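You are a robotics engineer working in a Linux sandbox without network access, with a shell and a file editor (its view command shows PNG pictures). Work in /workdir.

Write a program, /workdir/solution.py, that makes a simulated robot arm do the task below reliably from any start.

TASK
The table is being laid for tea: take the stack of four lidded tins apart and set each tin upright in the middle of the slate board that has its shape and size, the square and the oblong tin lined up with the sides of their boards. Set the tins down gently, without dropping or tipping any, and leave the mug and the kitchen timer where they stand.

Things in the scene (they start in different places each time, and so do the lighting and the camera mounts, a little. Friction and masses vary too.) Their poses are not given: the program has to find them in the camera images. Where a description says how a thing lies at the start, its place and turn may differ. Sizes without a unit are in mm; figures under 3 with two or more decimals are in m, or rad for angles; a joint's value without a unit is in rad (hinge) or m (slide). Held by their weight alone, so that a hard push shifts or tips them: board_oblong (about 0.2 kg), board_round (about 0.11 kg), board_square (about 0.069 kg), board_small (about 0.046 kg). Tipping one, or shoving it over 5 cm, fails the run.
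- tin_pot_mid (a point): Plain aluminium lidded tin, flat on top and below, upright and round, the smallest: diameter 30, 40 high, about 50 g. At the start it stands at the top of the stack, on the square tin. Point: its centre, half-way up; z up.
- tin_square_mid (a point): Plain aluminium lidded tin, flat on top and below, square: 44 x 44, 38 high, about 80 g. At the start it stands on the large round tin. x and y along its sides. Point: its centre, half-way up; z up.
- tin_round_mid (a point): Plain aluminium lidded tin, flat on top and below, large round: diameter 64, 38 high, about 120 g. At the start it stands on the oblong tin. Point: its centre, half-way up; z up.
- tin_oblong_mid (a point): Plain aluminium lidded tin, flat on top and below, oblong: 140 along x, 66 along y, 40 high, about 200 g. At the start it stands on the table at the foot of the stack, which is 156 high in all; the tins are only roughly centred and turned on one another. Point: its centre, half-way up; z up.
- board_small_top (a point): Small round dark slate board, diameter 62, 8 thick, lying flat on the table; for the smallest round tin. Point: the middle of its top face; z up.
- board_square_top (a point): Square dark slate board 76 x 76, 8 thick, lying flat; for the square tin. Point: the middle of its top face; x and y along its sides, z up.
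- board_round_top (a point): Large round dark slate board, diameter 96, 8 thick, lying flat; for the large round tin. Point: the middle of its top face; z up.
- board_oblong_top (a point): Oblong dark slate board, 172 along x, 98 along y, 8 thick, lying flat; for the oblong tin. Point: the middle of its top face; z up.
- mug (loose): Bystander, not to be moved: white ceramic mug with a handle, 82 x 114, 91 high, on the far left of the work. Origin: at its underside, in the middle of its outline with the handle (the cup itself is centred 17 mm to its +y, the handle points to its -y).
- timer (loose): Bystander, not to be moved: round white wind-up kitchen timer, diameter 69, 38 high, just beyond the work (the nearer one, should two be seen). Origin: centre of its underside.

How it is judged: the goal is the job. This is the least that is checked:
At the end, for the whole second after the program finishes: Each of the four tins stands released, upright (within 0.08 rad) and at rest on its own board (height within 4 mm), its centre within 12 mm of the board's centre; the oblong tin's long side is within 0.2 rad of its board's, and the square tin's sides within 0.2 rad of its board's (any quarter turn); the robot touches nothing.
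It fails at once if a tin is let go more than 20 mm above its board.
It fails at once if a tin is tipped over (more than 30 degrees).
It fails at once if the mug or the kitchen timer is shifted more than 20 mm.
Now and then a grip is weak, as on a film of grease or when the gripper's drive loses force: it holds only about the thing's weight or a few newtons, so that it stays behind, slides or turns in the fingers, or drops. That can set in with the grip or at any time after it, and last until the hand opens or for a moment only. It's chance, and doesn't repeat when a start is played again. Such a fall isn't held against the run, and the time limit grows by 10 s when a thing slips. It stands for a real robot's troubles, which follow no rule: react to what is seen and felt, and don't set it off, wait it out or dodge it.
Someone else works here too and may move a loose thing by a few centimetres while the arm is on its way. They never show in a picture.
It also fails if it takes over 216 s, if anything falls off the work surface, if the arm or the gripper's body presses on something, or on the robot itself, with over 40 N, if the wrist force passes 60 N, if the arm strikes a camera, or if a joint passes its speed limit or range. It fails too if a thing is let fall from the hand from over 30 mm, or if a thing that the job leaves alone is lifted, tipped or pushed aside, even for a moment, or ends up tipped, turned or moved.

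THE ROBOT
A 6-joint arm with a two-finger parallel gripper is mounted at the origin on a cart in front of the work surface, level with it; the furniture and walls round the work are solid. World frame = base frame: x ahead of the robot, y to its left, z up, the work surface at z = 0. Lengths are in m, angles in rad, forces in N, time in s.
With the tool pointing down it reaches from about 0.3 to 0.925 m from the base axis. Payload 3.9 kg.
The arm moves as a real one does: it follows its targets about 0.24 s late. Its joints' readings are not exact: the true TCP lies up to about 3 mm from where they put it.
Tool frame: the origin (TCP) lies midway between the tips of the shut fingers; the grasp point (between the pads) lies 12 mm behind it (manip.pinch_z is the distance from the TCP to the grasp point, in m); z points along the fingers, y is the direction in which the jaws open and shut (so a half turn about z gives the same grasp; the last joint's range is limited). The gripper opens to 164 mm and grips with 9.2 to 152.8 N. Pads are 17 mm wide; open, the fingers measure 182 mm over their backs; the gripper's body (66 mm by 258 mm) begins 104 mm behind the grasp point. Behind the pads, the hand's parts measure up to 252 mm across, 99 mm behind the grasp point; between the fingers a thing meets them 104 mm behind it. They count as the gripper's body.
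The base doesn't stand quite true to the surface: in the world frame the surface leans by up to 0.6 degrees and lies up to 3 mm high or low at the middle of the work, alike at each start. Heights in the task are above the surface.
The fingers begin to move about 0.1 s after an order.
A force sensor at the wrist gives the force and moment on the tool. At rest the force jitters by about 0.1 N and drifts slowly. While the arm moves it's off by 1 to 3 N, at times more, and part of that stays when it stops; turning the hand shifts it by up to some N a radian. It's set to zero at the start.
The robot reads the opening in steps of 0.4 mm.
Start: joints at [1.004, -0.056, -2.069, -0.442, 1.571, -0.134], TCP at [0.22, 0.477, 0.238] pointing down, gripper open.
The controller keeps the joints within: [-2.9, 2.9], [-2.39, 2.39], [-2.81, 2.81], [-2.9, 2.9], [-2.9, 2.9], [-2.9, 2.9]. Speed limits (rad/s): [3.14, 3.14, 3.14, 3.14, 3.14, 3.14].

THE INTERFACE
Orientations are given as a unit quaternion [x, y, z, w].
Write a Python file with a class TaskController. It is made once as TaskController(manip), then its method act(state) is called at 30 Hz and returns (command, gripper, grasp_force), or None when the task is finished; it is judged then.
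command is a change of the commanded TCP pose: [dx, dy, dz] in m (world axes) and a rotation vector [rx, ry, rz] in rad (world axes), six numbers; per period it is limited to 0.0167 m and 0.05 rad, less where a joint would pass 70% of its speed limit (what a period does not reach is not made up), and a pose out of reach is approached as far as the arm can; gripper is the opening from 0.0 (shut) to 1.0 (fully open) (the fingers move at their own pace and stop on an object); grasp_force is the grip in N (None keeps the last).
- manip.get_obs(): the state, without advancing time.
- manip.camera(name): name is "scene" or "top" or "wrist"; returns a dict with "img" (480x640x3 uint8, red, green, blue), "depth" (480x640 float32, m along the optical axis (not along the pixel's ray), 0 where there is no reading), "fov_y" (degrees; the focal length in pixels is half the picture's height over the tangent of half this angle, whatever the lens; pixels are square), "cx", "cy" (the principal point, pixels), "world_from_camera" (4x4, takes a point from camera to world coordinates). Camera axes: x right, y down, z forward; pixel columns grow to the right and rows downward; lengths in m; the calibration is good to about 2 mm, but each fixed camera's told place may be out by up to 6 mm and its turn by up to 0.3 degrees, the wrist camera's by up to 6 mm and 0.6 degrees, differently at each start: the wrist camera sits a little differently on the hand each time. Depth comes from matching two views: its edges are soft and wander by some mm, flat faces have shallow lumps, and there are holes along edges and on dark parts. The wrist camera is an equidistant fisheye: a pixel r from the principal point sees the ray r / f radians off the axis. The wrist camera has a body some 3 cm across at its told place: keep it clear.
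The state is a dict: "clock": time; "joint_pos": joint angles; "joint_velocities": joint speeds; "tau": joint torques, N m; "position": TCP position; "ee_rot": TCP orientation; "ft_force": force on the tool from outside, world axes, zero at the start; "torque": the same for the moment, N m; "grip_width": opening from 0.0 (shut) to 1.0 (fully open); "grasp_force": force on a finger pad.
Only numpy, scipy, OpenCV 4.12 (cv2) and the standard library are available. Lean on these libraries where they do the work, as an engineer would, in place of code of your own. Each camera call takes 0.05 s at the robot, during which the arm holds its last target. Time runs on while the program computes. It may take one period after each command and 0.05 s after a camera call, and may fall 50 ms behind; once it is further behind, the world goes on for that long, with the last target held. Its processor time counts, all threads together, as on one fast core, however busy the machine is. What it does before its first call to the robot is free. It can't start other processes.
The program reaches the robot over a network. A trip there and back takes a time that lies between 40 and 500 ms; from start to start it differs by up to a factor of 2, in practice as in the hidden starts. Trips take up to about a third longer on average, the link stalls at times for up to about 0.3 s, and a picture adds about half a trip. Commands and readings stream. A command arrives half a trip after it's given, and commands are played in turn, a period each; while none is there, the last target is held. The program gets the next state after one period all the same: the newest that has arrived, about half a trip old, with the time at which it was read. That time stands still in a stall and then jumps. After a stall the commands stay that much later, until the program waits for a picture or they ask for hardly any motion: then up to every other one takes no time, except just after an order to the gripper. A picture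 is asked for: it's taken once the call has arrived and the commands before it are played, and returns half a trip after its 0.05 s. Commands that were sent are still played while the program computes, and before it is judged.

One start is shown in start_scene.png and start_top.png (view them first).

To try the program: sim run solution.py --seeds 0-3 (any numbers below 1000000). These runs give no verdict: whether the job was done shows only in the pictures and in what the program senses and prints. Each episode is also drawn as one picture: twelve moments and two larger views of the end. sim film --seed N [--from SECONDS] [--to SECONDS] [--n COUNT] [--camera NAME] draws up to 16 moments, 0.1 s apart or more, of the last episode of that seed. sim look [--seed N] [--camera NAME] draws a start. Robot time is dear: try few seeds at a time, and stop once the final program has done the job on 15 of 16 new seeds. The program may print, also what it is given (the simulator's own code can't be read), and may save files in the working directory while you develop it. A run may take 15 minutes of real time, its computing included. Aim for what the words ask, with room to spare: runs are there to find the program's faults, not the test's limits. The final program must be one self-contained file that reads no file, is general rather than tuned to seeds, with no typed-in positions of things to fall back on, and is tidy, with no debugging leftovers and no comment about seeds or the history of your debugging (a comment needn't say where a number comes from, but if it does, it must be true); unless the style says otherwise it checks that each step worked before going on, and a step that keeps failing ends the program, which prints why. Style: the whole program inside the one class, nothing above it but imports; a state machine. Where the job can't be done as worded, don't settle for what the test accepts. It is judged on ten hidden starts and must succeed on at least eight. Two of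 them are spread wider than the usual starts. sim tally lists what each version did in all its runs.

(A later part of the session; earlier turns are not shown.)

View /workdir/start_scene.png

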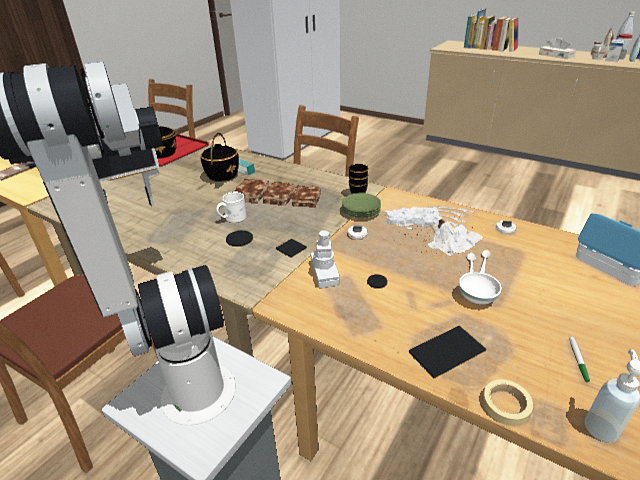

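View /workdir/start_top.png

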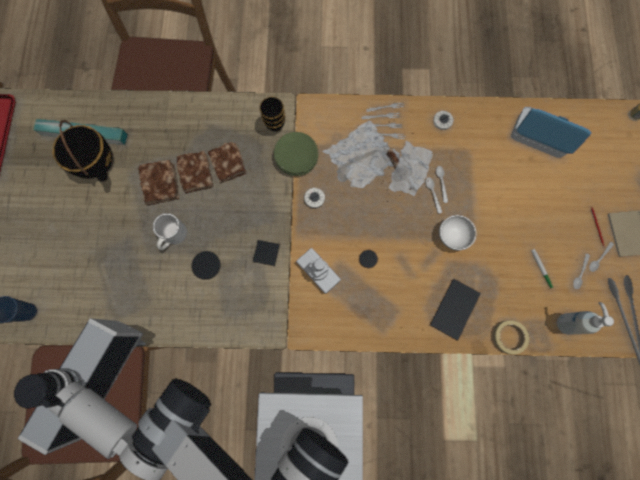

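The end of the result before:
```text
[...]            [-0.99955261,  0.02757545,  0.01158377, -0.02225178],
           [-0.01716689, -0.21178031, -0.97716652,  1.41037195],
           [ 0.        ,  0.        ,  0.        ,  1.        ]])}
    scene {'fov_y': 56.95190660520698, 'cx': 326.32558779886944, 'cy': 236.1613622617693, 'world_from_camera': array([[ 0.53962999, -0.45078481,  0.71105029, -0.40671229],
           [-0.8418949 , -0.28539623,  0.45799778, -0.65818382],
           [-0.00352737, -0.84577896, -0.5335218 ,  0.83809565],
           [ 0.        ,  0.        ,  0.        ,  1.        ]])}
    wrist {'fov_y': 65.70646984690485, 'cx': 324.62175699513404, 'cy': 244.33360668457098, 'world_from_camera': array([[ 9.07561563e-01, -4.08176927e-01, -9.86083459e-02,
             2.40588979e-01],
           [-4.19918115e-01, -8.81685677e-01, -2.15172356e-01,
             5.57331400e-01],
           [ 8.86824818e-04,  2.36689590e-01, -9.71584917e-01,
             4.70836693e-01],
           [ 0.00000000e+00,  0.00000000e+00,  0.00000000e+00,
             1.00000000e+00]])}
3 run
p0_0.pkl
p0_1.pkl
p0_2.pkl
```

```bash
cd /workdir; cat > dev/u.py <<'E'
import numpy as np, cv2, pickle
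from scipy.spatial.transform import Rotation as R
def rays(c,fish):
    f=240/np.tan(np.radians(c['fov_y'])/2)
    u,v=np.meshgrid(np.arange(640.),np.arange(480.))
    x=(u-c['cx'])/f;y=(v-c['cy'])/f
    if fish:
        r=np.hypot(x,y)+1e-9; k=np.tan(r)/r; x=x*k;y=y*k
    return np.dstack([x,y,np.ones_like(x)])
def cloud(c,fish):
    T=c['world_from_camera']
    P=(rays(c,fish)*c['depth'][...,None])@T[:3,:3].T+T[:3,3]
    P[c['depth']<=0]=np.nan
    return P
def col(z,lo,hi):
    im=cv2.applyColorMap(np.clip(np.nan_to_num((z-lo)/(hi-lo))*255,0,255).astype(np.uint8),cv2.COLORMAP_TURBO)
    im[np.isnan(z)]=0
    return im
E
cat > dev/v0.py <<'E'
from u import *
d=pickle.load(open('data/p0_0.pkl','rb'))
rows=[]
for n in('top','scene','wrist'):
    P=cloud(d[n],n=='wrist')
    rows.append(np.hstack([d[n]['img'][...,::-1],col(P[...,2],-.02,.03),col(P[...,2],-.02,.18)]))
cv2.imwrite('pics/a.png',np.vstack(rows))
st=d['st'];Rt=R.from_quat(st['ee_rot']).as_matrix();T=d['wrist']['world_from_camera']
print(Rt,Rt.T@T[:3,:3],Rt.T@(T[:3,3]-st['position']))
P=cloud(d['top'],0)
cv2.imwrite('pics/b.png',cv2.resize(np.vstack([d['top']['img'][170:360,140:540,::-1],col(P[170:360,140:540,2],-.02,.18)]),None,fx=3,fy=3,interpolation=0))
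E
python3 dev/v0.py; ls run
```

View /workdir/pics/a.png

View /workdir/pics/b.png

```text
[[ 4.19420767e-01  9.07791742e-01 -6.11264742e-04]
 [ 9.07791273e-01 -4.19421181e-01 -9.36854976e-04]
 [-1.10684659e-03 -1.61964365e-04 -9.99999374e-01]] [[-5.48506567e-04 -9.71846367e-01 -2.35614810e-01]
 [ 9.99999300e-01 -7.79971995e-04  8.89191838e-04]
 [-1.04793081e-03 -2.35614158e-01  9.71846115e-01]] [ 0.08198682 -0.01534125 -0.232903  ]
ls: cannot access 'run': No such file or directory
```

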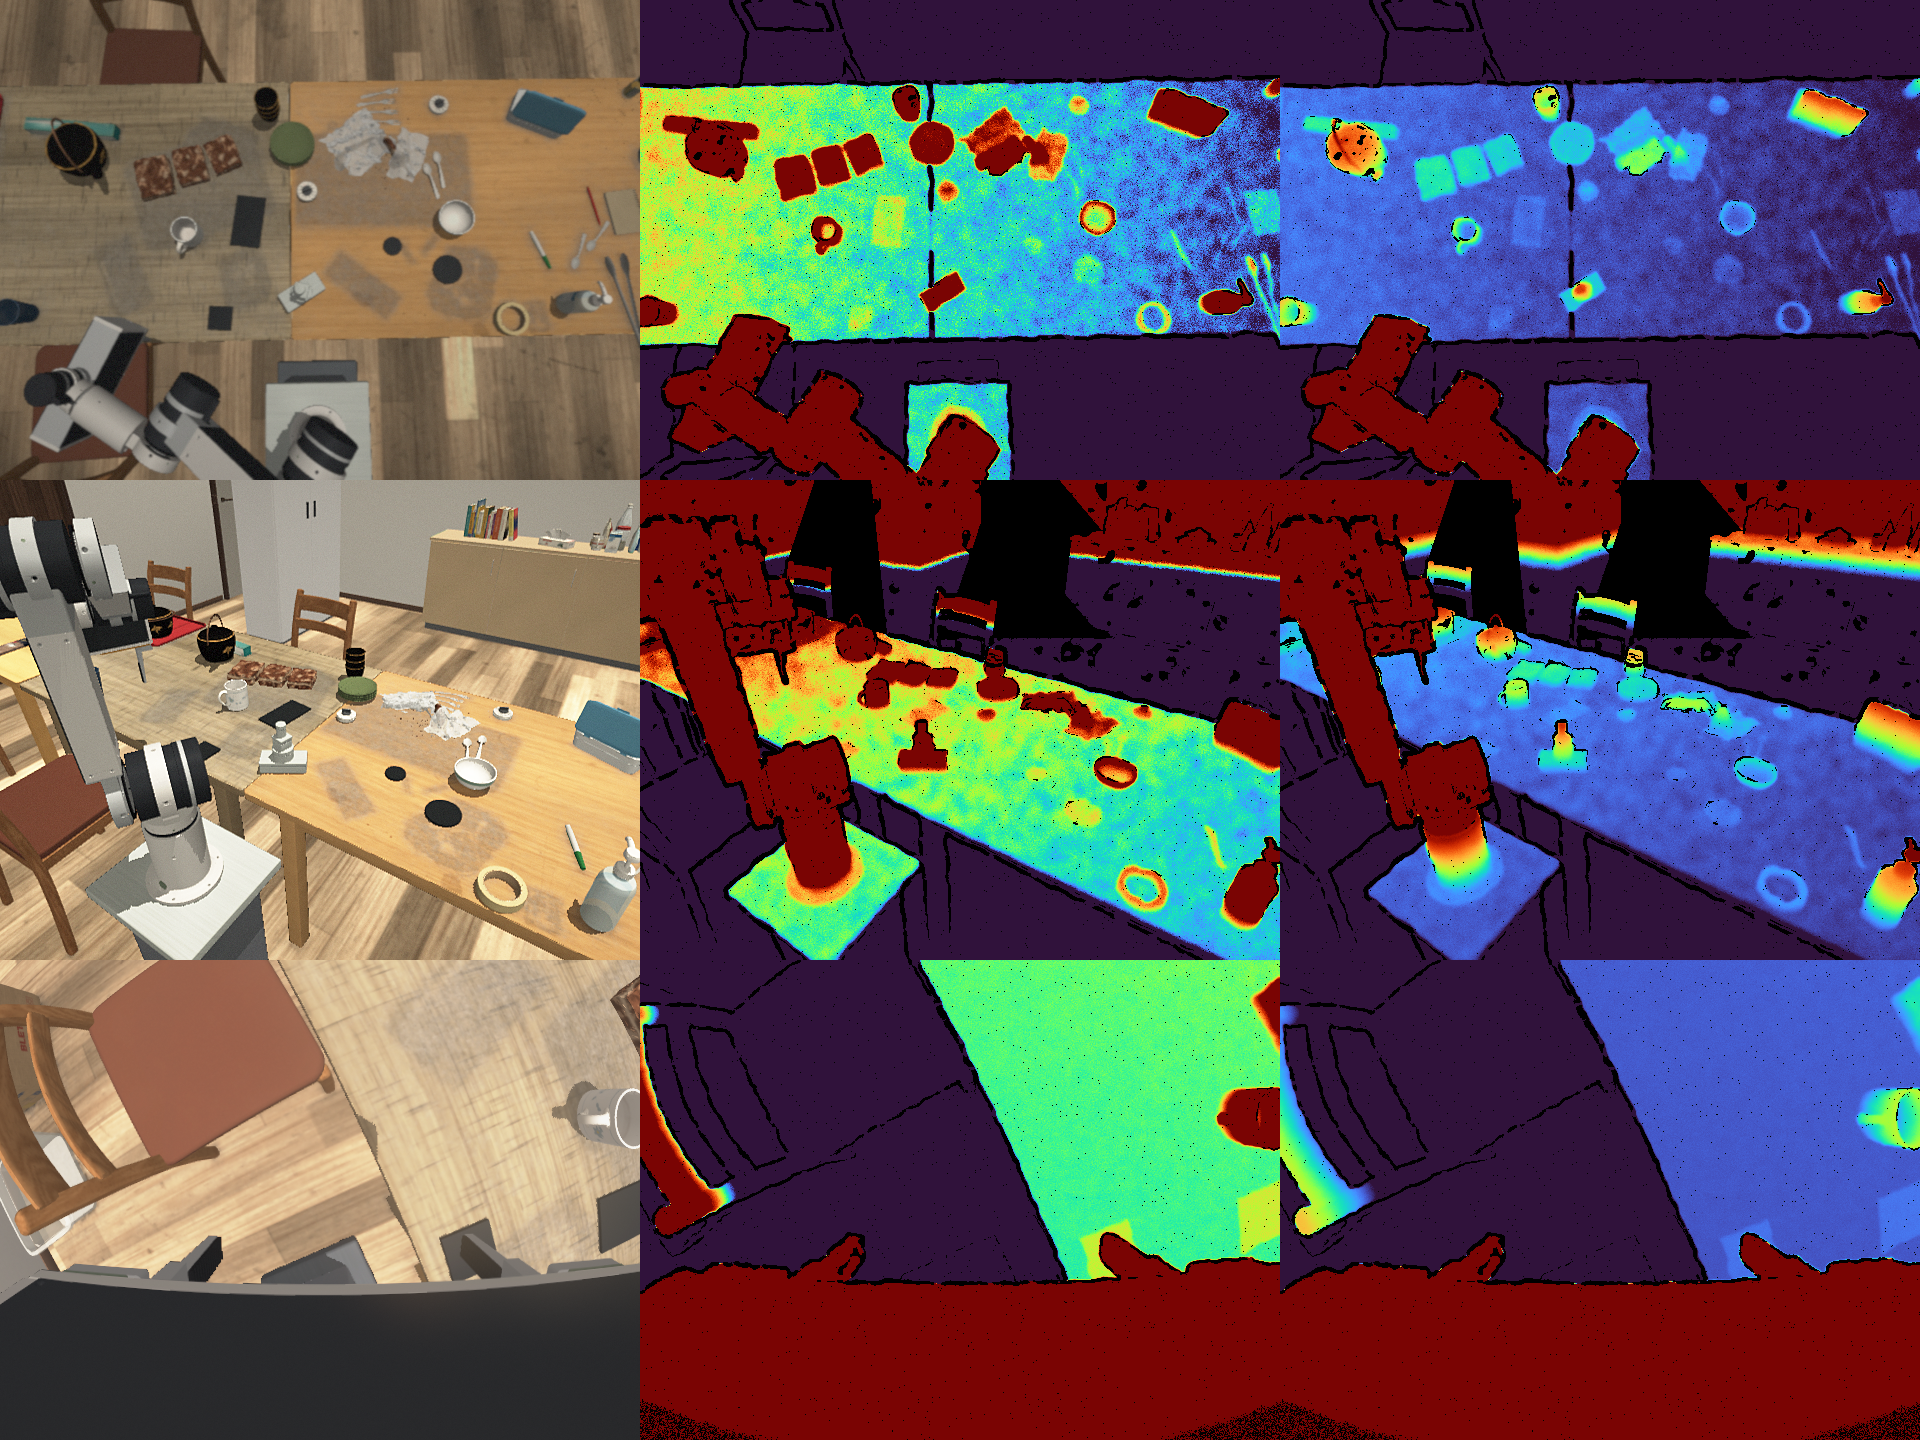

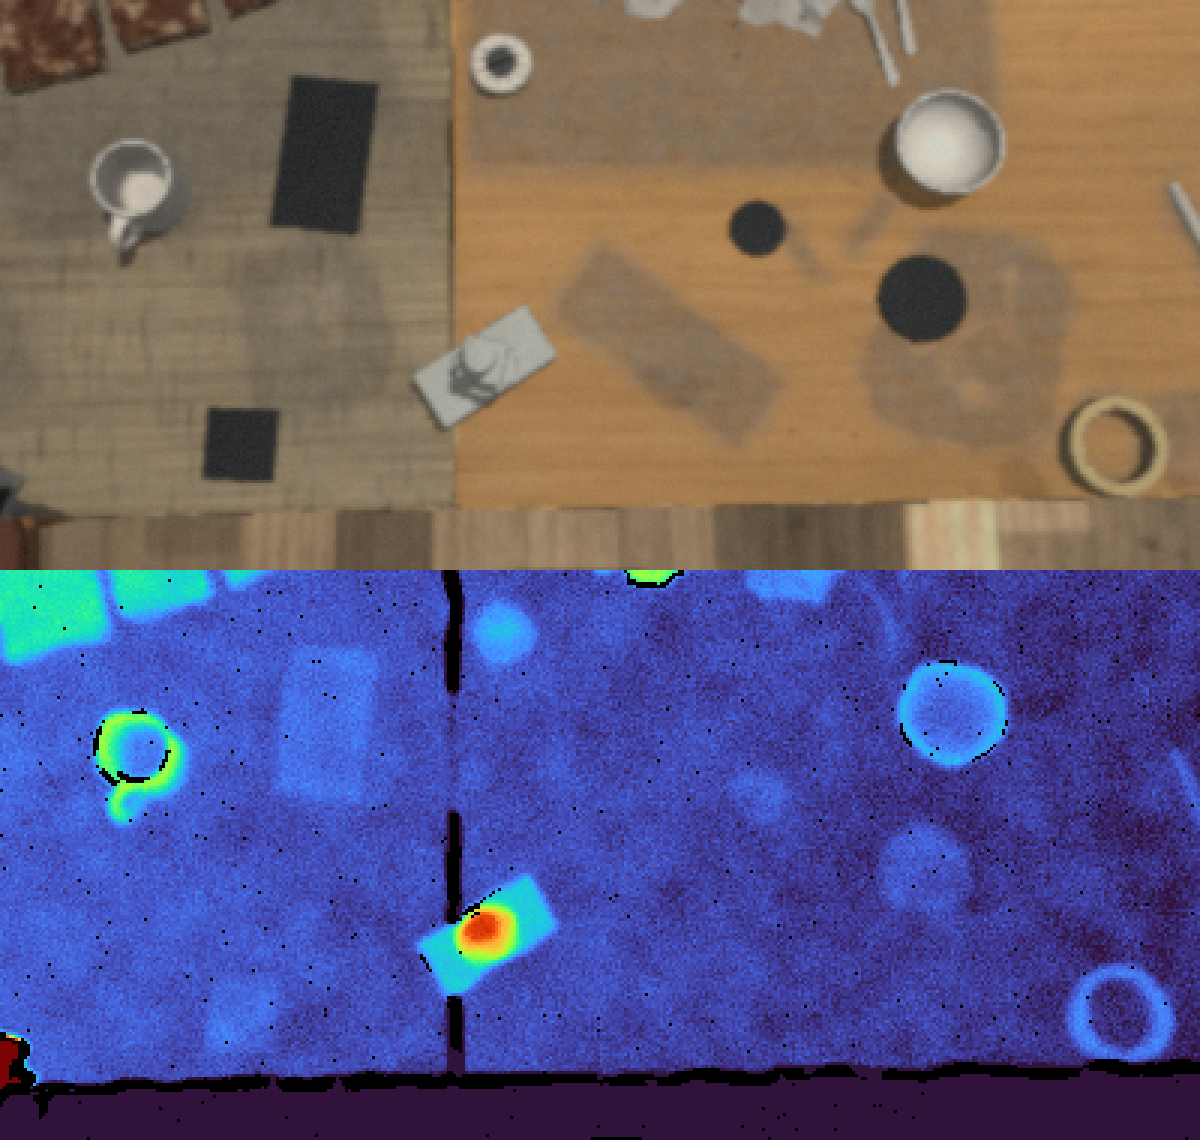

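```bash
cd /workdir; cat > dev/probe1.py <<'E'
import numpy as np, pickle, time, os, cv2
from scipy.spatial.transform import Rotation as R
class TaskController:
    def __init__(s, manip):
        s.m=manip; s.g=s.run(); s.grip=1.; s.F=20; s.d={}; s.log=[]
    def act(s, st):
        s.st=st
        if not s.log: s.p=st['position'].copy(); s.R=R.from_quat(st['ee_rot'])
        s.log.append((dict(st),s.p.copy()))
        try: c=next(s.g)
        except StopIteration:
            s.d['log']=s.log
            pickle.dump(s.d,open('/workdir/data/p1_%d.pkl'%int(abs(s.d['top'][0]['world_from_camera'][0,3])*1e4),'wb')); return None
        return (np.zeros(6) if c is None else c), s.grip, s.F
    def move(s,p,yaw,v=.25):
        p=np.array(p,float);Rg=R.from_euler('z',yaw)*R.from_euler('x',np.pi)
        dp=p-s.p; dr=(Rg*s.R.inv()).as_rotvec()
        n=int(max(np.linalg.norm(dp)/v,np.linalg.norm(dr)/.8,.4)*30)
        u=np.diff((1-np.cos(np.linspace(0,np.pi,n+1)))/2)
        for k in u:
            s.p=s.p+dp*k
            yield np.r_[dp*k,dr*k]
        s.R=Rg
        for _ in range(30): yield
        print('err',np.round((s.st['position']-p)*1e3,2),np.round((R.from_quat(s.st['ee_rot'])*Rg.inv()).as_rotvec(),4),np.round(s.st['joint_pos'],2),np.round(s.st['ft_force'],2))
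    def pic(s,k,c='wrist'):
        s.d[k]=(s.m.camera(c),dict(s.st))
    def run(s):
        s.pic('top','top'); c=s.d['top'][0]
        f=240/np.tan(np.radians(c['fov_y'])/2)
        u,v=np.meshgrid(np.arange(640.),np.arange(480.));T=c['world_from_camera']
        P=(np.dstack([(u-c['cx'])/f,(v-c['cy'])/f,u*0+1])*c['depth'][...,None])@T[:3,:3].T+T[:3,3]
        m=(P[...,2]>.115)&(P[...,2]<.18)&(P[...,0]>.3)&(P[...,0]<.75)&(abs(P[...,1])<.45)
        x=np.median(P[m],0);print(x)
        yield from s.move([.45,.2,.3],0); s.pic('s1')
        yield from s.move([.45,0,.3],0); s.pic('s0')
        yield from s.move([.45,-.2,.3],0); s.pic('s2')
        a=np.arctan2(x[1],x[0])
        yield from s.move([x[0],x[1],.2],a-1.5); s.pic('h0');s.pic('h0b')
        yield from s.move([x[0],x[1],.2],a); s.pic('h1'); s.pic('sc','scene')
        s.grip=.4
        yield from s.move([x[0],x[1],.2],a+1.5); s.pic('h2');s.pic('sc2','scene')
        s.grip=0
        yield from s.move([x[0],x[1],.2],a+1.5); s.pic('h3')
        f0=s.st['ft_force'][2]
        yield from s.move([x[0],x[1],.168],a+1.5)
        f0=s.st['ft_force'][2]
        for i in range(200):
            s.p[2]-=.003/30
            yield np.array([0,0,-.003/30,0,0,0])
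            if s.st['ft_force'][2]-f0>3: break
        for i in range(20):
            print(round(s.st['clock'],2),round(s.p[2],4),round(s.st['position'][2],4),np.round(s.st['ft_force'],1)); yield
        yield from s.move([x[0],x[1],.2],a+1.5)
E
sim run dev/probe1.py --seeds 2-3; ls data
```

```text
seed 2: ran (30.37 s)
  peaks (forces smoothed over 0.04 s; joint_speed as a share of its limit): {'wrist_N': 12.45, 'joint_speed': 0.43}
  printed:
    [0.40281658 0.3855401  0.14073599]
    err [0.15 0.48 0.44] [ 0.0001 -0.001   0.0003] [ 0.28 -0.19 -2.   -0.24  1.57  0.28] [-0.36 -0.21 -0.24]
    err [0.27 0.46 0.5 ] [-0.0003 -0.0012  0.0002] [-0.16 -0.3  -2.08 -0.2   1.57 -0.16] [0.23 0.   0.26]
    err [0.23 0.58 0.42] [ 0.     -0.001   0.0003] [-0.56 -0.19 -2.   -0.24  1.57 -0.56] [ 0.03 -0.19 -0.08]
    err [0.25 0.25 0.45] [-0.0009 -0.0007 -0.0001] [ 0.64  0.07 -2.06 -0.56  1.57  1.37] [-0.15 -0.38  0.02]
    err [0.23 0.43 0.29] [ 0.0005 -0.0007  0.0001] [ 0.64  0.07 -2.06 -0.56  1.57 -0.13] [ 0.34 -0.21 -0.28]
    err [0.22 0.36 0.61] [ 0.0011  0.0004 -0.    ] [ 0.64  0.07 -2.06 -0.56  1.57 -1.63] [ 0.03  0.11 -0.08]
    err [0.24 0.35 0.46] [0.0009 0.0006 0.    ] [ 0.64  0.07 -2.06 -0.56  1.57 -1.63] [-0.04  0.14 -0.02]
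    err [0.28 0.38 0.59] [ 0.0011  0.0005 -0.    ] [ 0.64  0.12 -2.12 -0.67  1.57 -1.63] [-0.17  0.13  0.34]
    26.8 0.1526 0.1548 [-0.8 -1.   3.4]
    26.83 0.1526 0.1548 [-0.7 -1.1  4.4]
    26.87 0.1526 0.1547 [-1.1 -1.4  5.4]
    26.89 0.1526 0.1547 [-1.1 -1.2  6. ]
    26.93 0.1526 0.1547 [-1.2 -0.9  6. ]
    26.96 0.1526 0.1547 [-1.6 -1.4  7.1]
    27.0 0.1526 0.1547 [-1.4 -0.9  7. ]
    27.03 0.1526 0.1547 [-2.  -1.6  9.1]
    27.06 0.1526 0.1547 [-1.8 -1.5  9.4]
    27.09 0.1526 0.1547 [-1.7 -1.3  9.2]
    27.12 0.1526 0.1547 [-2.  -1.6  9.8]
    27.17 0.1526 0.1547 [-1.9 -1.9 10.9]
    27.2 0.1526 0.1547 [-1.9 -1.5 10.7]
    27.23 0.1526 0.1547 [-2.1 -1.9 11.4]
    27.27 0.1526 0.1547 [-2.3 -1.9 11.8]
    27.29 0.1526 0.1547 [-1.9 -1.4 11.3]
    27.32 0.1526 0.1547 [-2.1 -1.6 11.5]
    27.36 0.1526 0.1547 [-2.1 -1.5 11.5]
    27.39 0.1526 0.1547 [-2.4 -1.7 11.7]
    27.43 0.1526 0.1547 [-2.3 -1.9 11.9]
    err [0.18 0.31 0.31] [ 0.0009  0.0008 -0.    ] [ 0.64  0.07 -2.06 -0.56  1.57 -1.63] [ 0.63 -0.05  0.16]
seed 3: ran (31.12 s)
  peaks (forces smoothed over 0.04 s; joint_speed as a share of its limit): {'wrist_N': 12.49, 'joint_speed': 0.54}; upsets: ['board_oblong was moved 25 mm at 8.5 s']
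  printed:
    [0.61762025 0.20339153 0.13989539]
    err [0.12 0.52 0.43] [ 0.     -0.001   0.0003] [ 0.28 -0.19 -2.   -0.24  1.57  0.28] [-0.03 -0.33 -0.54]
    err [0.29 0.53 0.52] [-0.0003 -0.0012  0.0002] [-0.16 -0.3  -2.08 -0.2   1.57 -0.16] [-0.36  0.04 -0.41]
    err [0.25 0.61 0.44] [-0.0001 -0.0011  0.0002] [-0.56 -0.19 -2.   -0.24  1.57 -0.56] [ 0.   -0.49 -0.59]
    err [0.26 0.22 0.53] [-0.0011 -0.0003 -0.    ] [ 0.21  0.27 -1.81 -0.51  1.57  1.39] [-0.29 -0.88 -0.42]
    err [0.18 0.62 0.23] [-0.0001 -0.0008  0.0003] [ 0.21  0.27 -1.81 -0.52  1.57 -0.11] [-0.22 -0.04 -0.26]
    err [0.19 0.33 0.58] [ 0.0012 -0.0001 -0.0001] [ 0.21  0.27 -1.81 -0.51  1.57 -1.61] [ 0.01  0.15 -0.33]
    err [0.26 0.33 0.47] [ 0.0011  0.0001 -0.    ] [ 0.21  0.27 -1.81 -0.51  1.57 -1.61] [ 0.08  0.14 -0.28]
    err [0.31 0.34 0.57] [ 0.0011 -0.0001 -0.    ] [ 0.21  0.32 -1.86 -0.6   1.57 -1.61] [ 0.04 -0.05 -0.15]
    27.51 0.1511 0.1535 [-1.4 -0.4  3.7]
    27.54 0.1511 0.1535 [-1.3 -0.4  3.4]
    27.57 0.1511 0.1534 [-1.8 -0.7  5.2]
    27.6 0.1511 0.1534 [-1.6 -0.7  5.6]
    27.63 0.1511 0.1535 [-2.1 -0.9  6.4]
    27.68 0.1511 0.1534 [-2.3 -0.9  7.3]
    27.7 0.1511 0.1534 [-1.7 -1.   7. ]
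    27.73 0.1511 0.1535 [-2.3 -1.1  8.3]
    27.77 0.1511 0.1534 [-2.3 -1.1  8.5]
    27.81 0.1511 0.1535 [-3.  -1.3  9.7]
    27.83 0.1511 0.1534 [-2.4 -1.2  9.6]
    27.88 0.1511 0.1534 [-3.  -1.5 10.4]
    27.91 0.1511 0.1534 [-2.3 -1.1 10.3]
    27.93 0.1511 0.1534 [-2.4 -1.2 10.4]
    27.97 0.1511 0.1534 [-2.7 -1.5 11.2]
    28.01 0.1511 0.1534 [-3.2 -1.4 11.4]
    28.03 0.1511 0.1534 [-3.5 -1.2 11.5]
    28.07 0.1511 0.1534 [-3.3 -1.5 11.8]
    28.11 0.1511 0.1534 [-2.4 -1.2 10.8]
    28.13 0.1511 0.1534 [-2.5 -1.1 10.8]
    err [0.15 0.39 0.24] [0.0012 0.0004 0.    ] [ 0.21  0.27 -1.81 -0.51  1.57 -1.61] [ 0.16  0.14 -0.29]
seed 2 drawn, picture: /workdir/pics/film_5_2.png
seed 3 drawn, picture: /workdir/pics/film_5_3.png
2 run
p0_0.pkl
p0_1.pkl
p0_2.pkl
p1_2986.pkl
p1_3139.pkl
```

```bash
cd /workdir; cat > dev/v1.py <<'E'
from u import *
for k,fn in enumerate(['p1_2986','p1_3139']):
    d=pickle.load(open(f'data/{fn}.pkl','rb'))
    rows=[]
    for n in('s0','s2','h1','h3'):
        P=cloud(d[n][0],1)
        rows.append(np.hstack([d[n][0]['img'][...,::-1],col(P[...,2],-.01,.02),col(P[...,2],-.0,.24)])[:350])
    cv2.imwrite(f'pics/a{k}.png',np.vstack(rows))
E
python3 dev/v1.py
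```

View /workdir/pics/a0.png

View /workdir/pics/a1.png

View /workdir/pics/film_5_3.png

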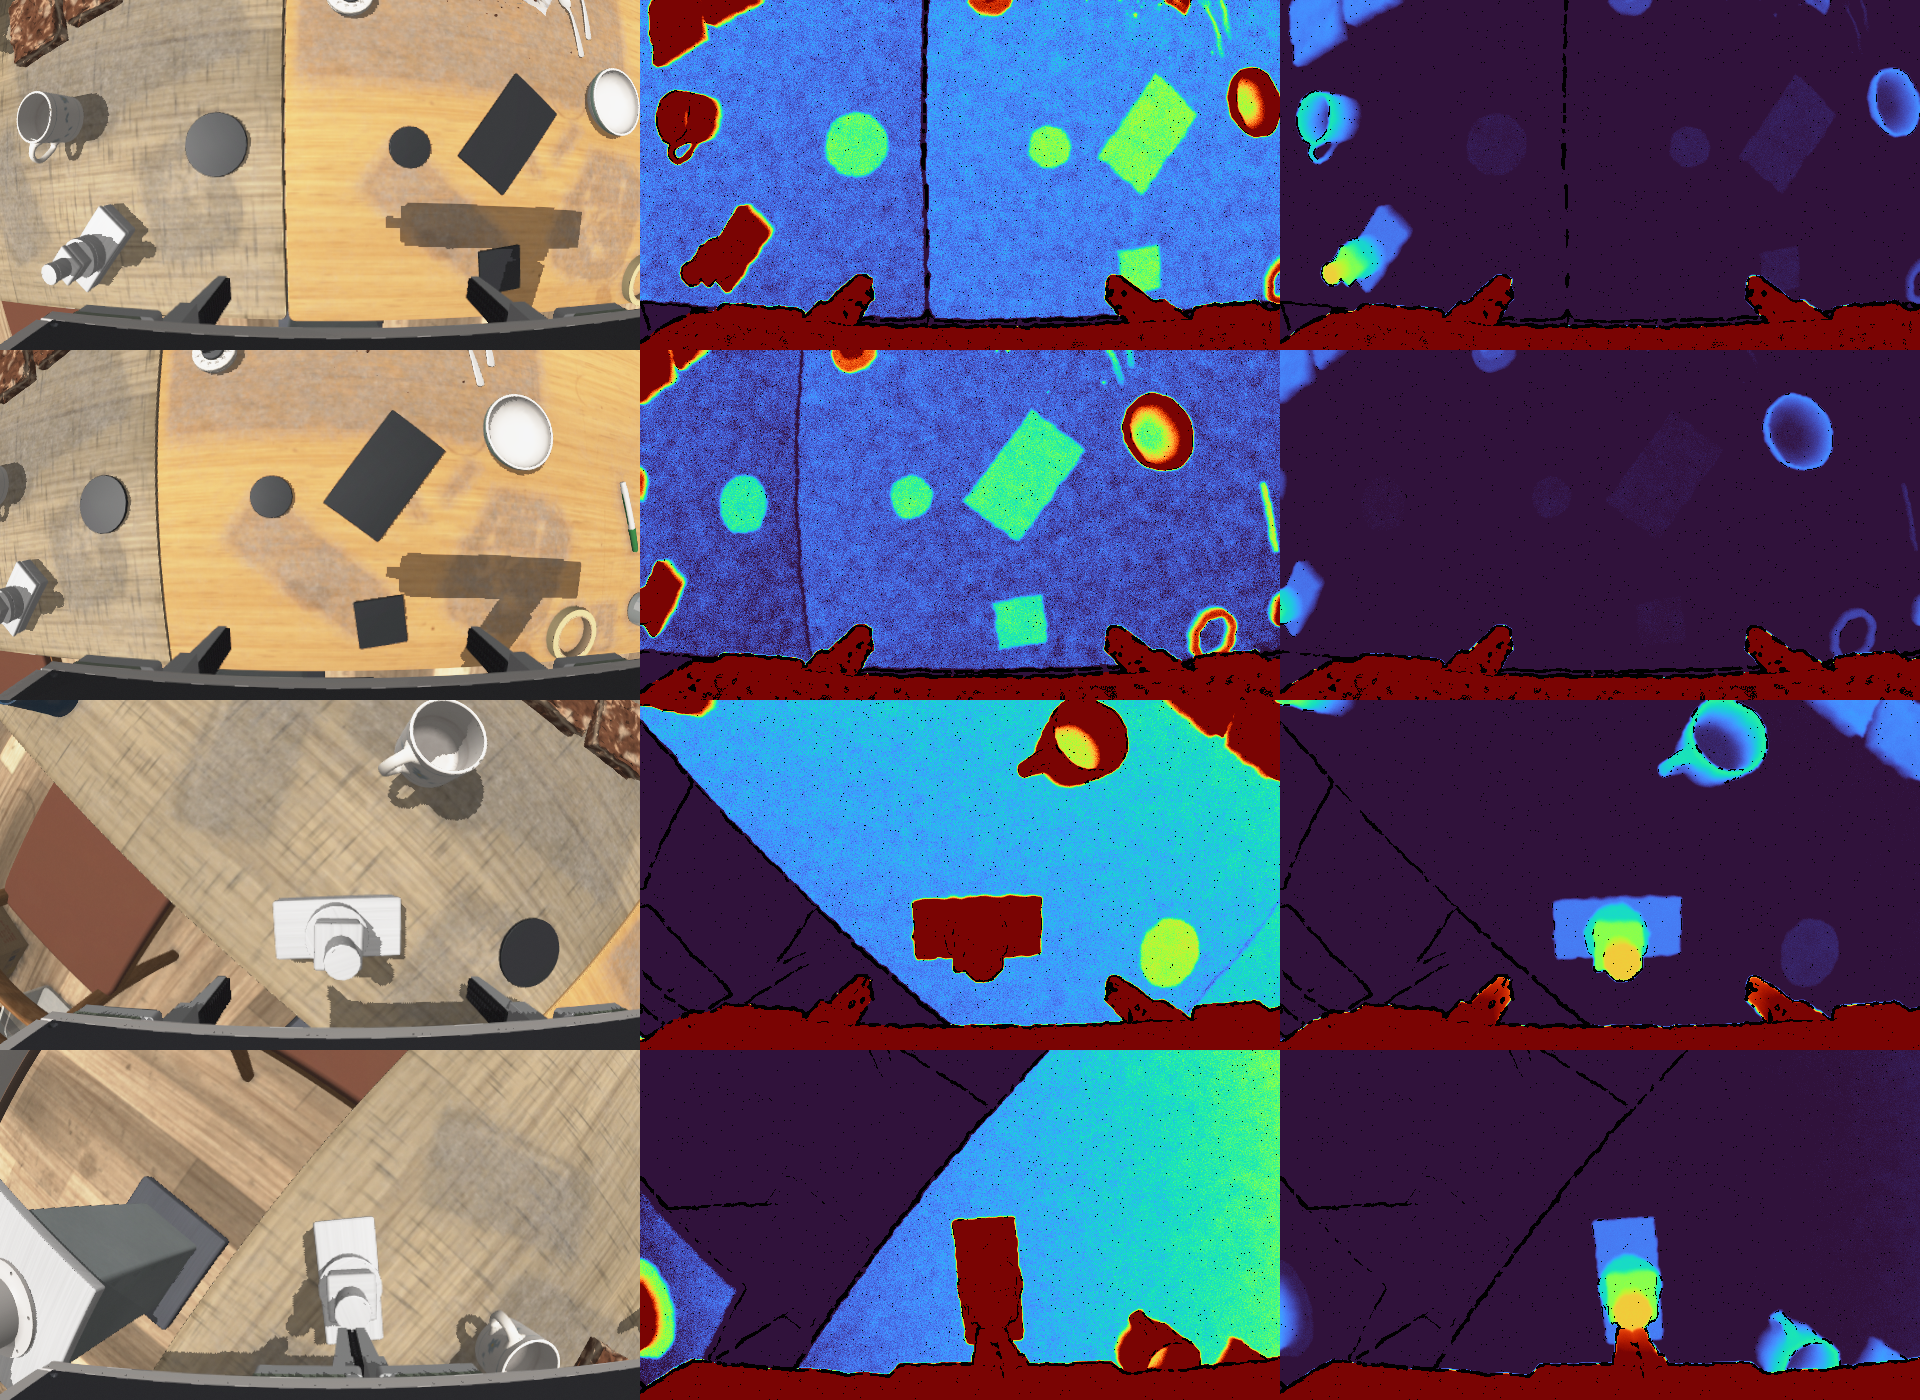

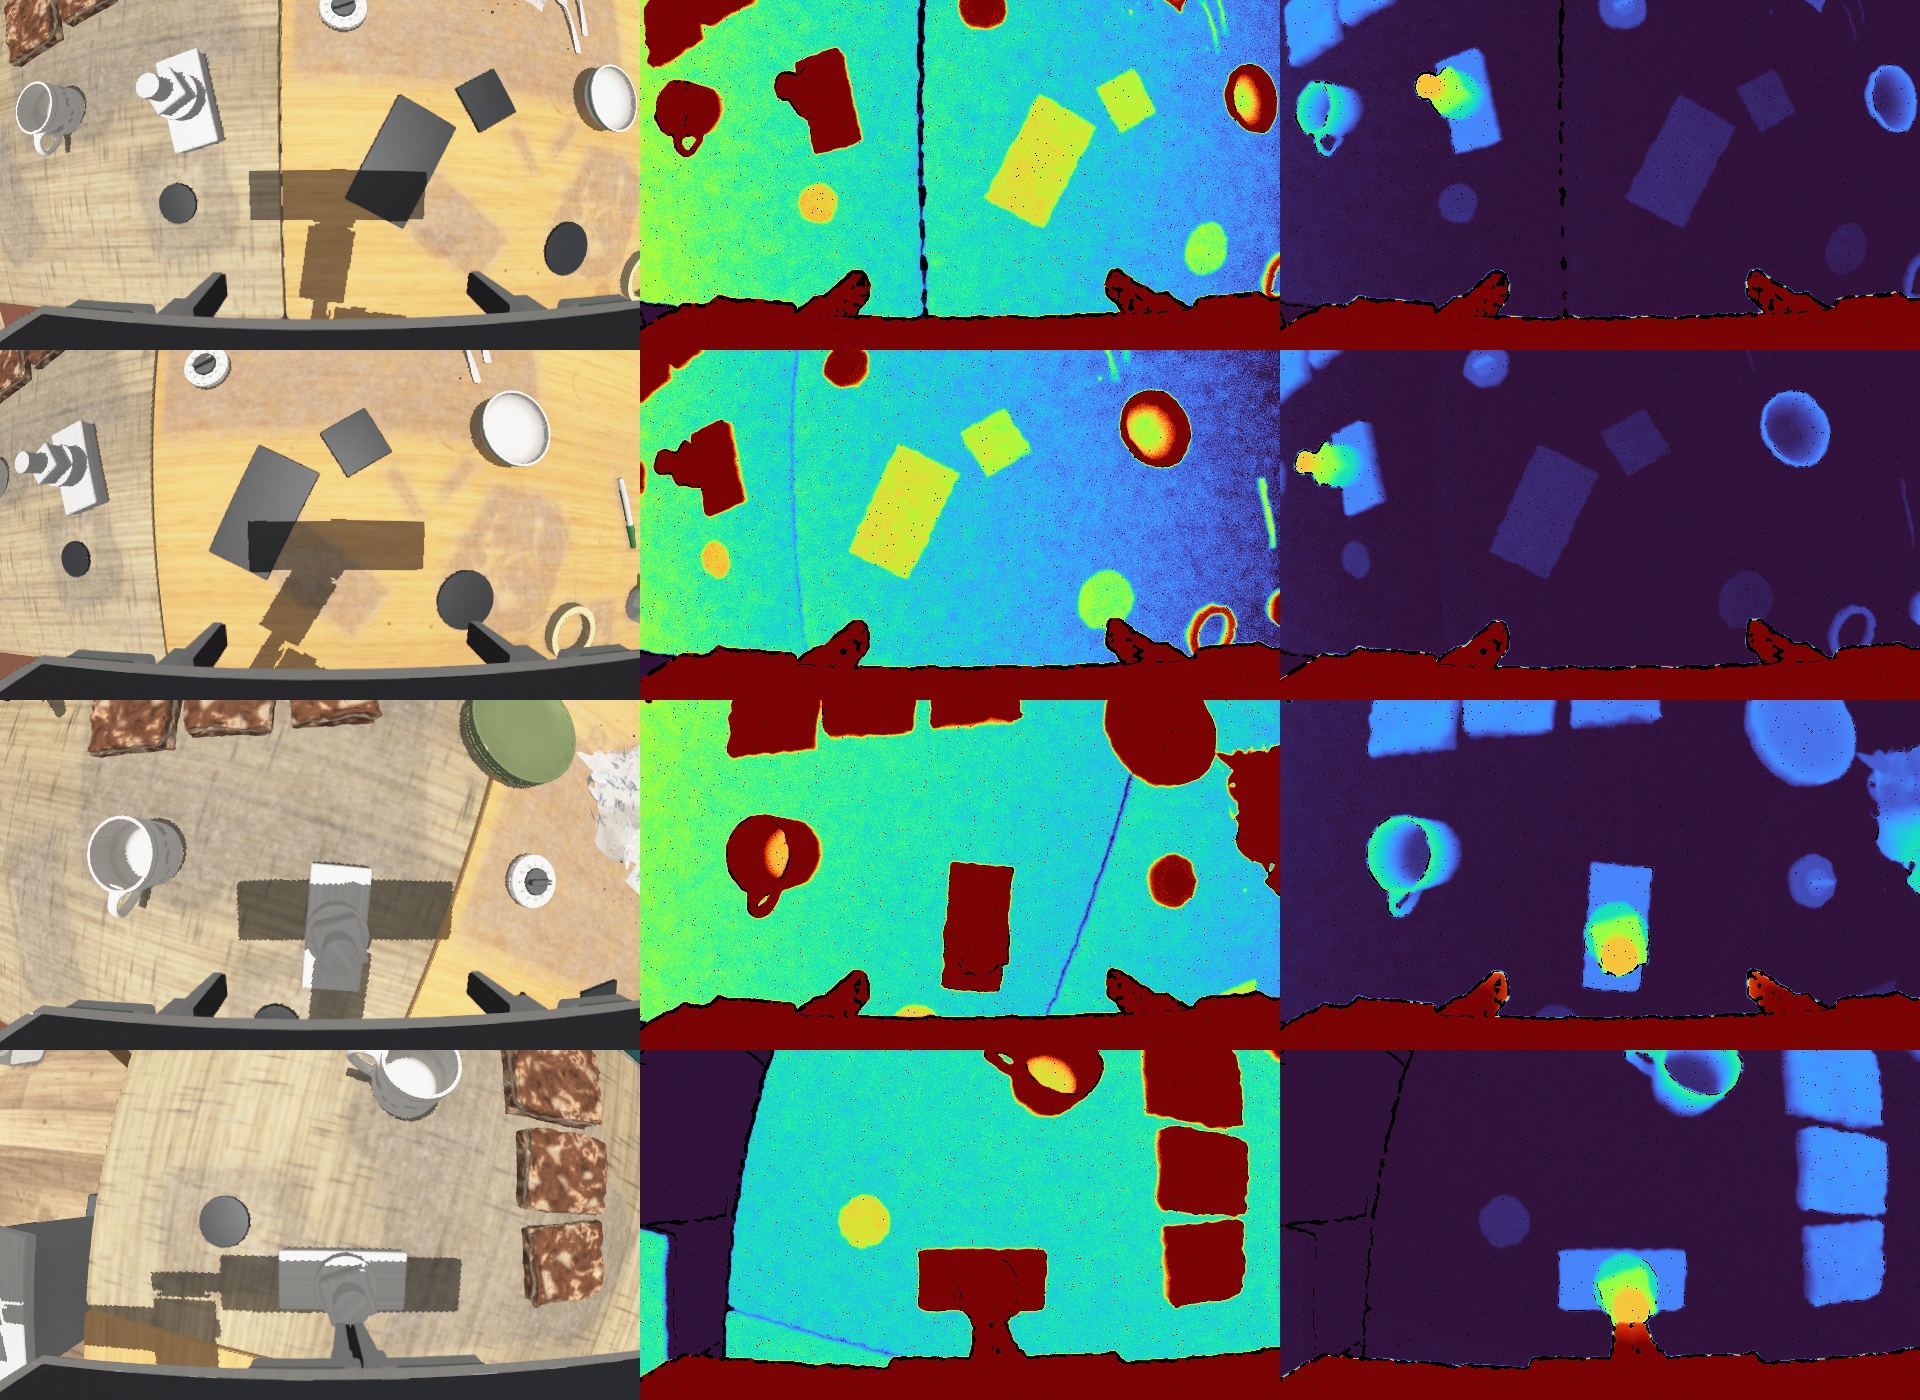

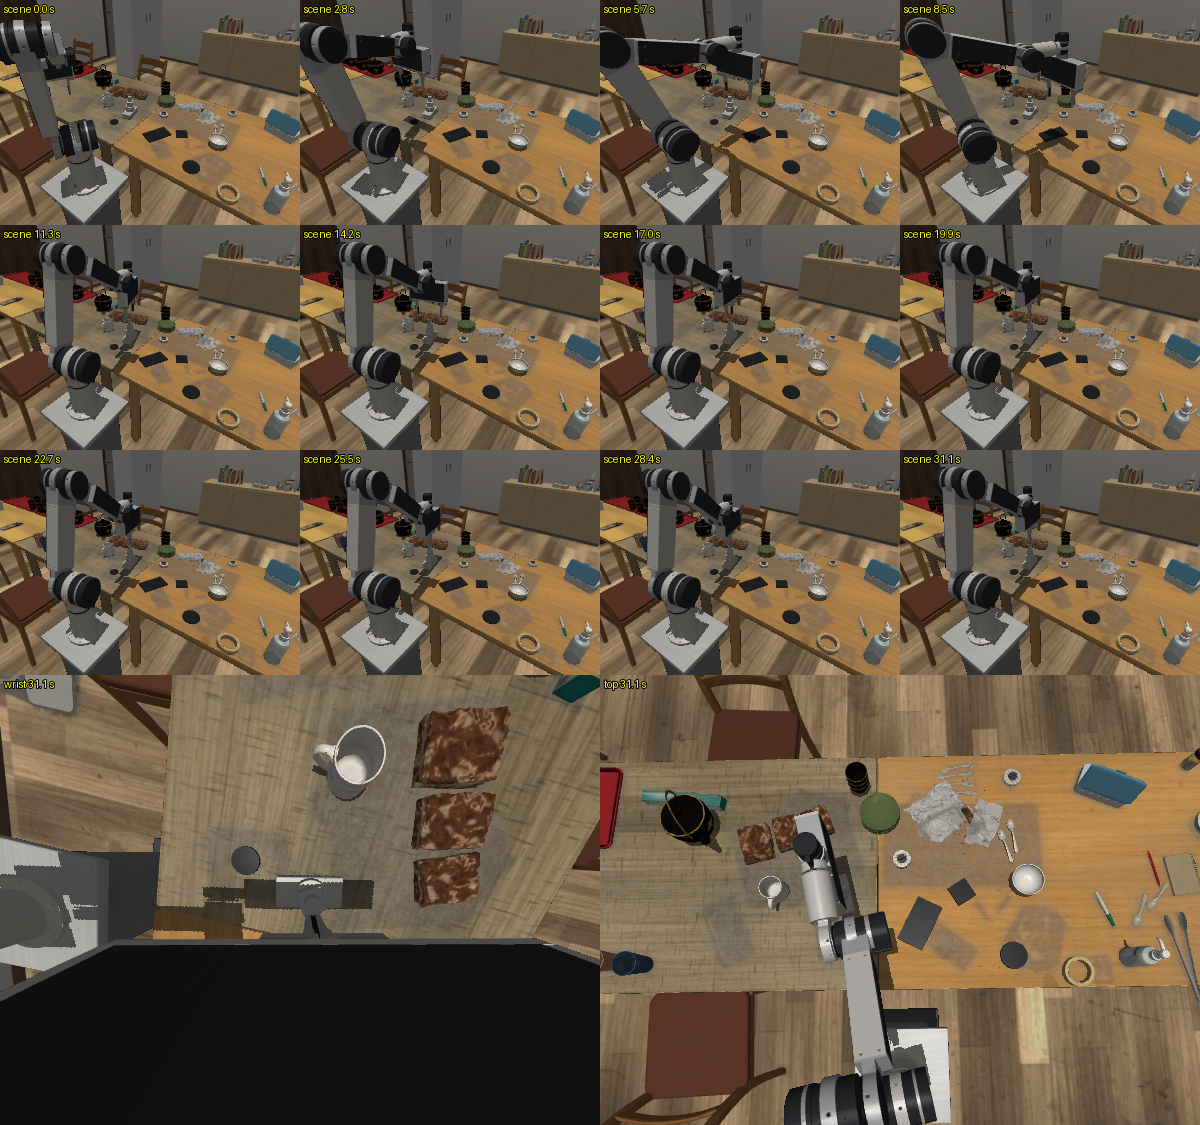

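```bash
cd /workdir; cat > dev/v2.py <<'E'
from u import *
crops=[];res=[]
for k,fn in enumerate(['p1_2986','p1_3139']):
    d=pickle.load(open(f'data/{fn}.pkl','rb'))
    rr=[]
    for n in('s1','s0','s2','h0','h0b','h1','h2','h3'):
        P=cloud(d[n][0],1); Q=P[::3,::3].reshape(-1,3); Q=Q[abs(Q[:,2])<.025]
        A=np.c_[Q[:,:2],np.ones(len(Q))]; m=np.ones(len(Q),bool)
        for t in(.008,.004,.003,.002,.002):
            c=np.linalg.lstsq(A[m],Q[m,2],rcond=None)[0]; m=abs(A@c-Q[:,2])<t
        H=P[...,2]-P[...,:2]@c[:2]-c[2]
        top=(abs(H-.156)<.005); top=cv2.morphologyEx(top.astype('u1'),cv2.MORPH_OPEN,np.ones((3,3)))>0
        print(n,c.round(4),np.std((A@c-Q[:,2])[m]).round(4),top.sum(),(P[top].mean(0)*1e3).round(1),np.median(H[top]).round(4),np.median(P[top][:,2]).round(4),np.median(H[abs(H-.04)<.004]).round(4),np.median(H[abs(H-.008)<.003]).round(4))
        if n in('s1','s0','h1'): rr.append(col(H,-.005,.011)[:340])
        if n=='h3':
            st=d[n][1];L=(P-st['position'])@R.from_quat(st['ee_rot']).as_matrix()
            print((L[265:310:3,347]*1e3).round(1))
    res.append(np.hstack(rr))
    im=d['s0'][0]['img'][...,::-1]; x,y=[(30,190),(120,35)][k]
    crops.append(cv2.resize(im[y:y+120,x:x+120],None,fx=4,fy=4,interpolation=cv2.INTER_CUBIC))
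    crops.append(cv2.resize(d['h1'][0]['img'][185:305,280:400,::-1],None,fx=4,fy=4,interpolation=cv2.INTER_CUBIC))
    if k==0:
        for st,p in d['log'][-190:-150:3]: pass
        w=[(round(st['clock'],2),round(st['grip_width'],2)) for st,p in d['log'] if .01<st['grip_width']<.99];print(w[:40:3])
cv2.imwrite('pics/a.png',np.vstack(res+[np.hstack(crops)]))
E
python3 dev/v2.py 2>/dev/null
```

View /workdir/pics/a.png

```text
s1 [ 0.0046 -0.0015 -0.0062] 0.0009 369 [399.8 386.5 151. ] 0.1561 0.1512 0.0403 0.0083
s0 [ 0.0031 -0.0013 -0.007 ] 0.0009 196 [399.1 383.8 149.4] 0.156 0.1498 0.0405 0.0083
s2 [ 0.0018 -0.     -0.0082] 0.0009 0 [nan nan nan] nan nan 0.0402 0.0085
h0 [ 0.0014  0.0003 -0.0044] 0.0009 941 [399.2 393.  152.5] 0.1565 0.1527 0.0405 0.0081
h0b [ 0.0014  0.0003 -0.0044] 0.0009 984 [399.4 393.1 152.5] 0.1565 0.1527 0.0406 0.0082
h1 [ 0.0092  0.0019 -0.0083] 0.0008 983 [402.4 387.4 152.5] 0.1566 0.1527 0.0404 0.0083
h2 [ 0.0075  0.009  -0.0102] 0.0009 988 [408.4 389.9 152.5] 0.1563 0.1527 0.0402 0.0078
h3 [ 0.0075  0.0091 -0.0102] 0.0009 987 [407.9 390.4 152.6] 0.1563 0.1527 0.0402 0.0081
[[ -3.    2.6  48.3]
 [ -5.4   2.6  48.1]
 [ -8.    2.7  48.2]
 [-10.4   2.7  48. ]
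 [-12.2   2.6  46. ]
 [ -1.1   0.1   6.7]
 [  2.2  -0.8  -8.7]
 [  2.8  -1.3 -15.9]
 [  2.9  -1.6 -21.6]
 [  2.2  -1.8 -24.8]
 [  2.   -2.  -29.2]
 [  1.7  -2.2 -33.2]
 [  2.2  -2.6 -39. ]
 [  3.1  -3.  -45.6]
 [  7.   -3.8 -58.8]]
[(15.28, 0.99), (15.38, 0.91), (15.47, 0.83), (15.58, 0.73), (15.68, 0.65), (15.78, 0.55), (15.88, 0.46), (15.98, 0.41), (16.07, 0.4), (16.18, 0.4), (16.27, 0.4), (16.38, 0.4), (16.48, 0.4), (16.58, 0.4)]
s1 [ 0.0017  0.0077 -0.0018] 0.0009 531 [620.2 208.9 156.1] 0.1554 0.1562 0.04 0.0086
s0 [-0.0002  0.0078 -0.0006] 0.0009 414 [618.1 206.4 156.2] 0.1554 0.1563 0.0401 0.0085
s2 [-0.0014  0.0093  0.    ] 0.0009 175 [617. 203. 156.] 0.1553 0.1563 0.0398 0.0086
h0 [ 0.0064  0.0055 -0.0055] 0.0009 962 [621.5 208.5 155.5] 0.156 0.1557 0.0399 0.0086
h0b [ 0.0064  0.0054 -0.0054] 0.0009 957 [622.  208.1 155.4] 0.156 0.1557 0.0399 0.0085
h1 [ 0.0003  0.0067 -0.0017] 0.0009 999 [622.  209.  155.4] 0.1557 0.1556 0.0398 0.008
h2 [ 0.0002  0.0016 -0.001 ] 0.0008 958 [621.8 209.7 155.4] 0.156 0.1555 0.0403 0.0082
h3 [ 0.0003  0.0016 -0.001 ] 0.0008 910 [621.7 209.8 155.5] 0.1561 0.1556 0.0404 0.0082
[[ -2.    2.4  44.9]
 [ -4.3   2.4  44.4]
 [ -6.3   2.4  43.1]
 [  5.4  -0.4  -0. ]
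 [  7.1  -1.  -11.1]
 [  6.6  -1.3 -15.6]
 [  6.7  -1.6 -21.4]
 [  6.8  -2.  -26.8]
 [  7.1  -2.3 -32.7]
 [  7.3  -2.6 -38. ]
 [  7.1  -2.9 -42.1]
 [  6.9  -3.1 -46.2]
 [ 11.4  -4.  -61.3]
 [ 13.6  -4.6 -70.3]
 [ 16.7  -5.3 -81.3]]
```

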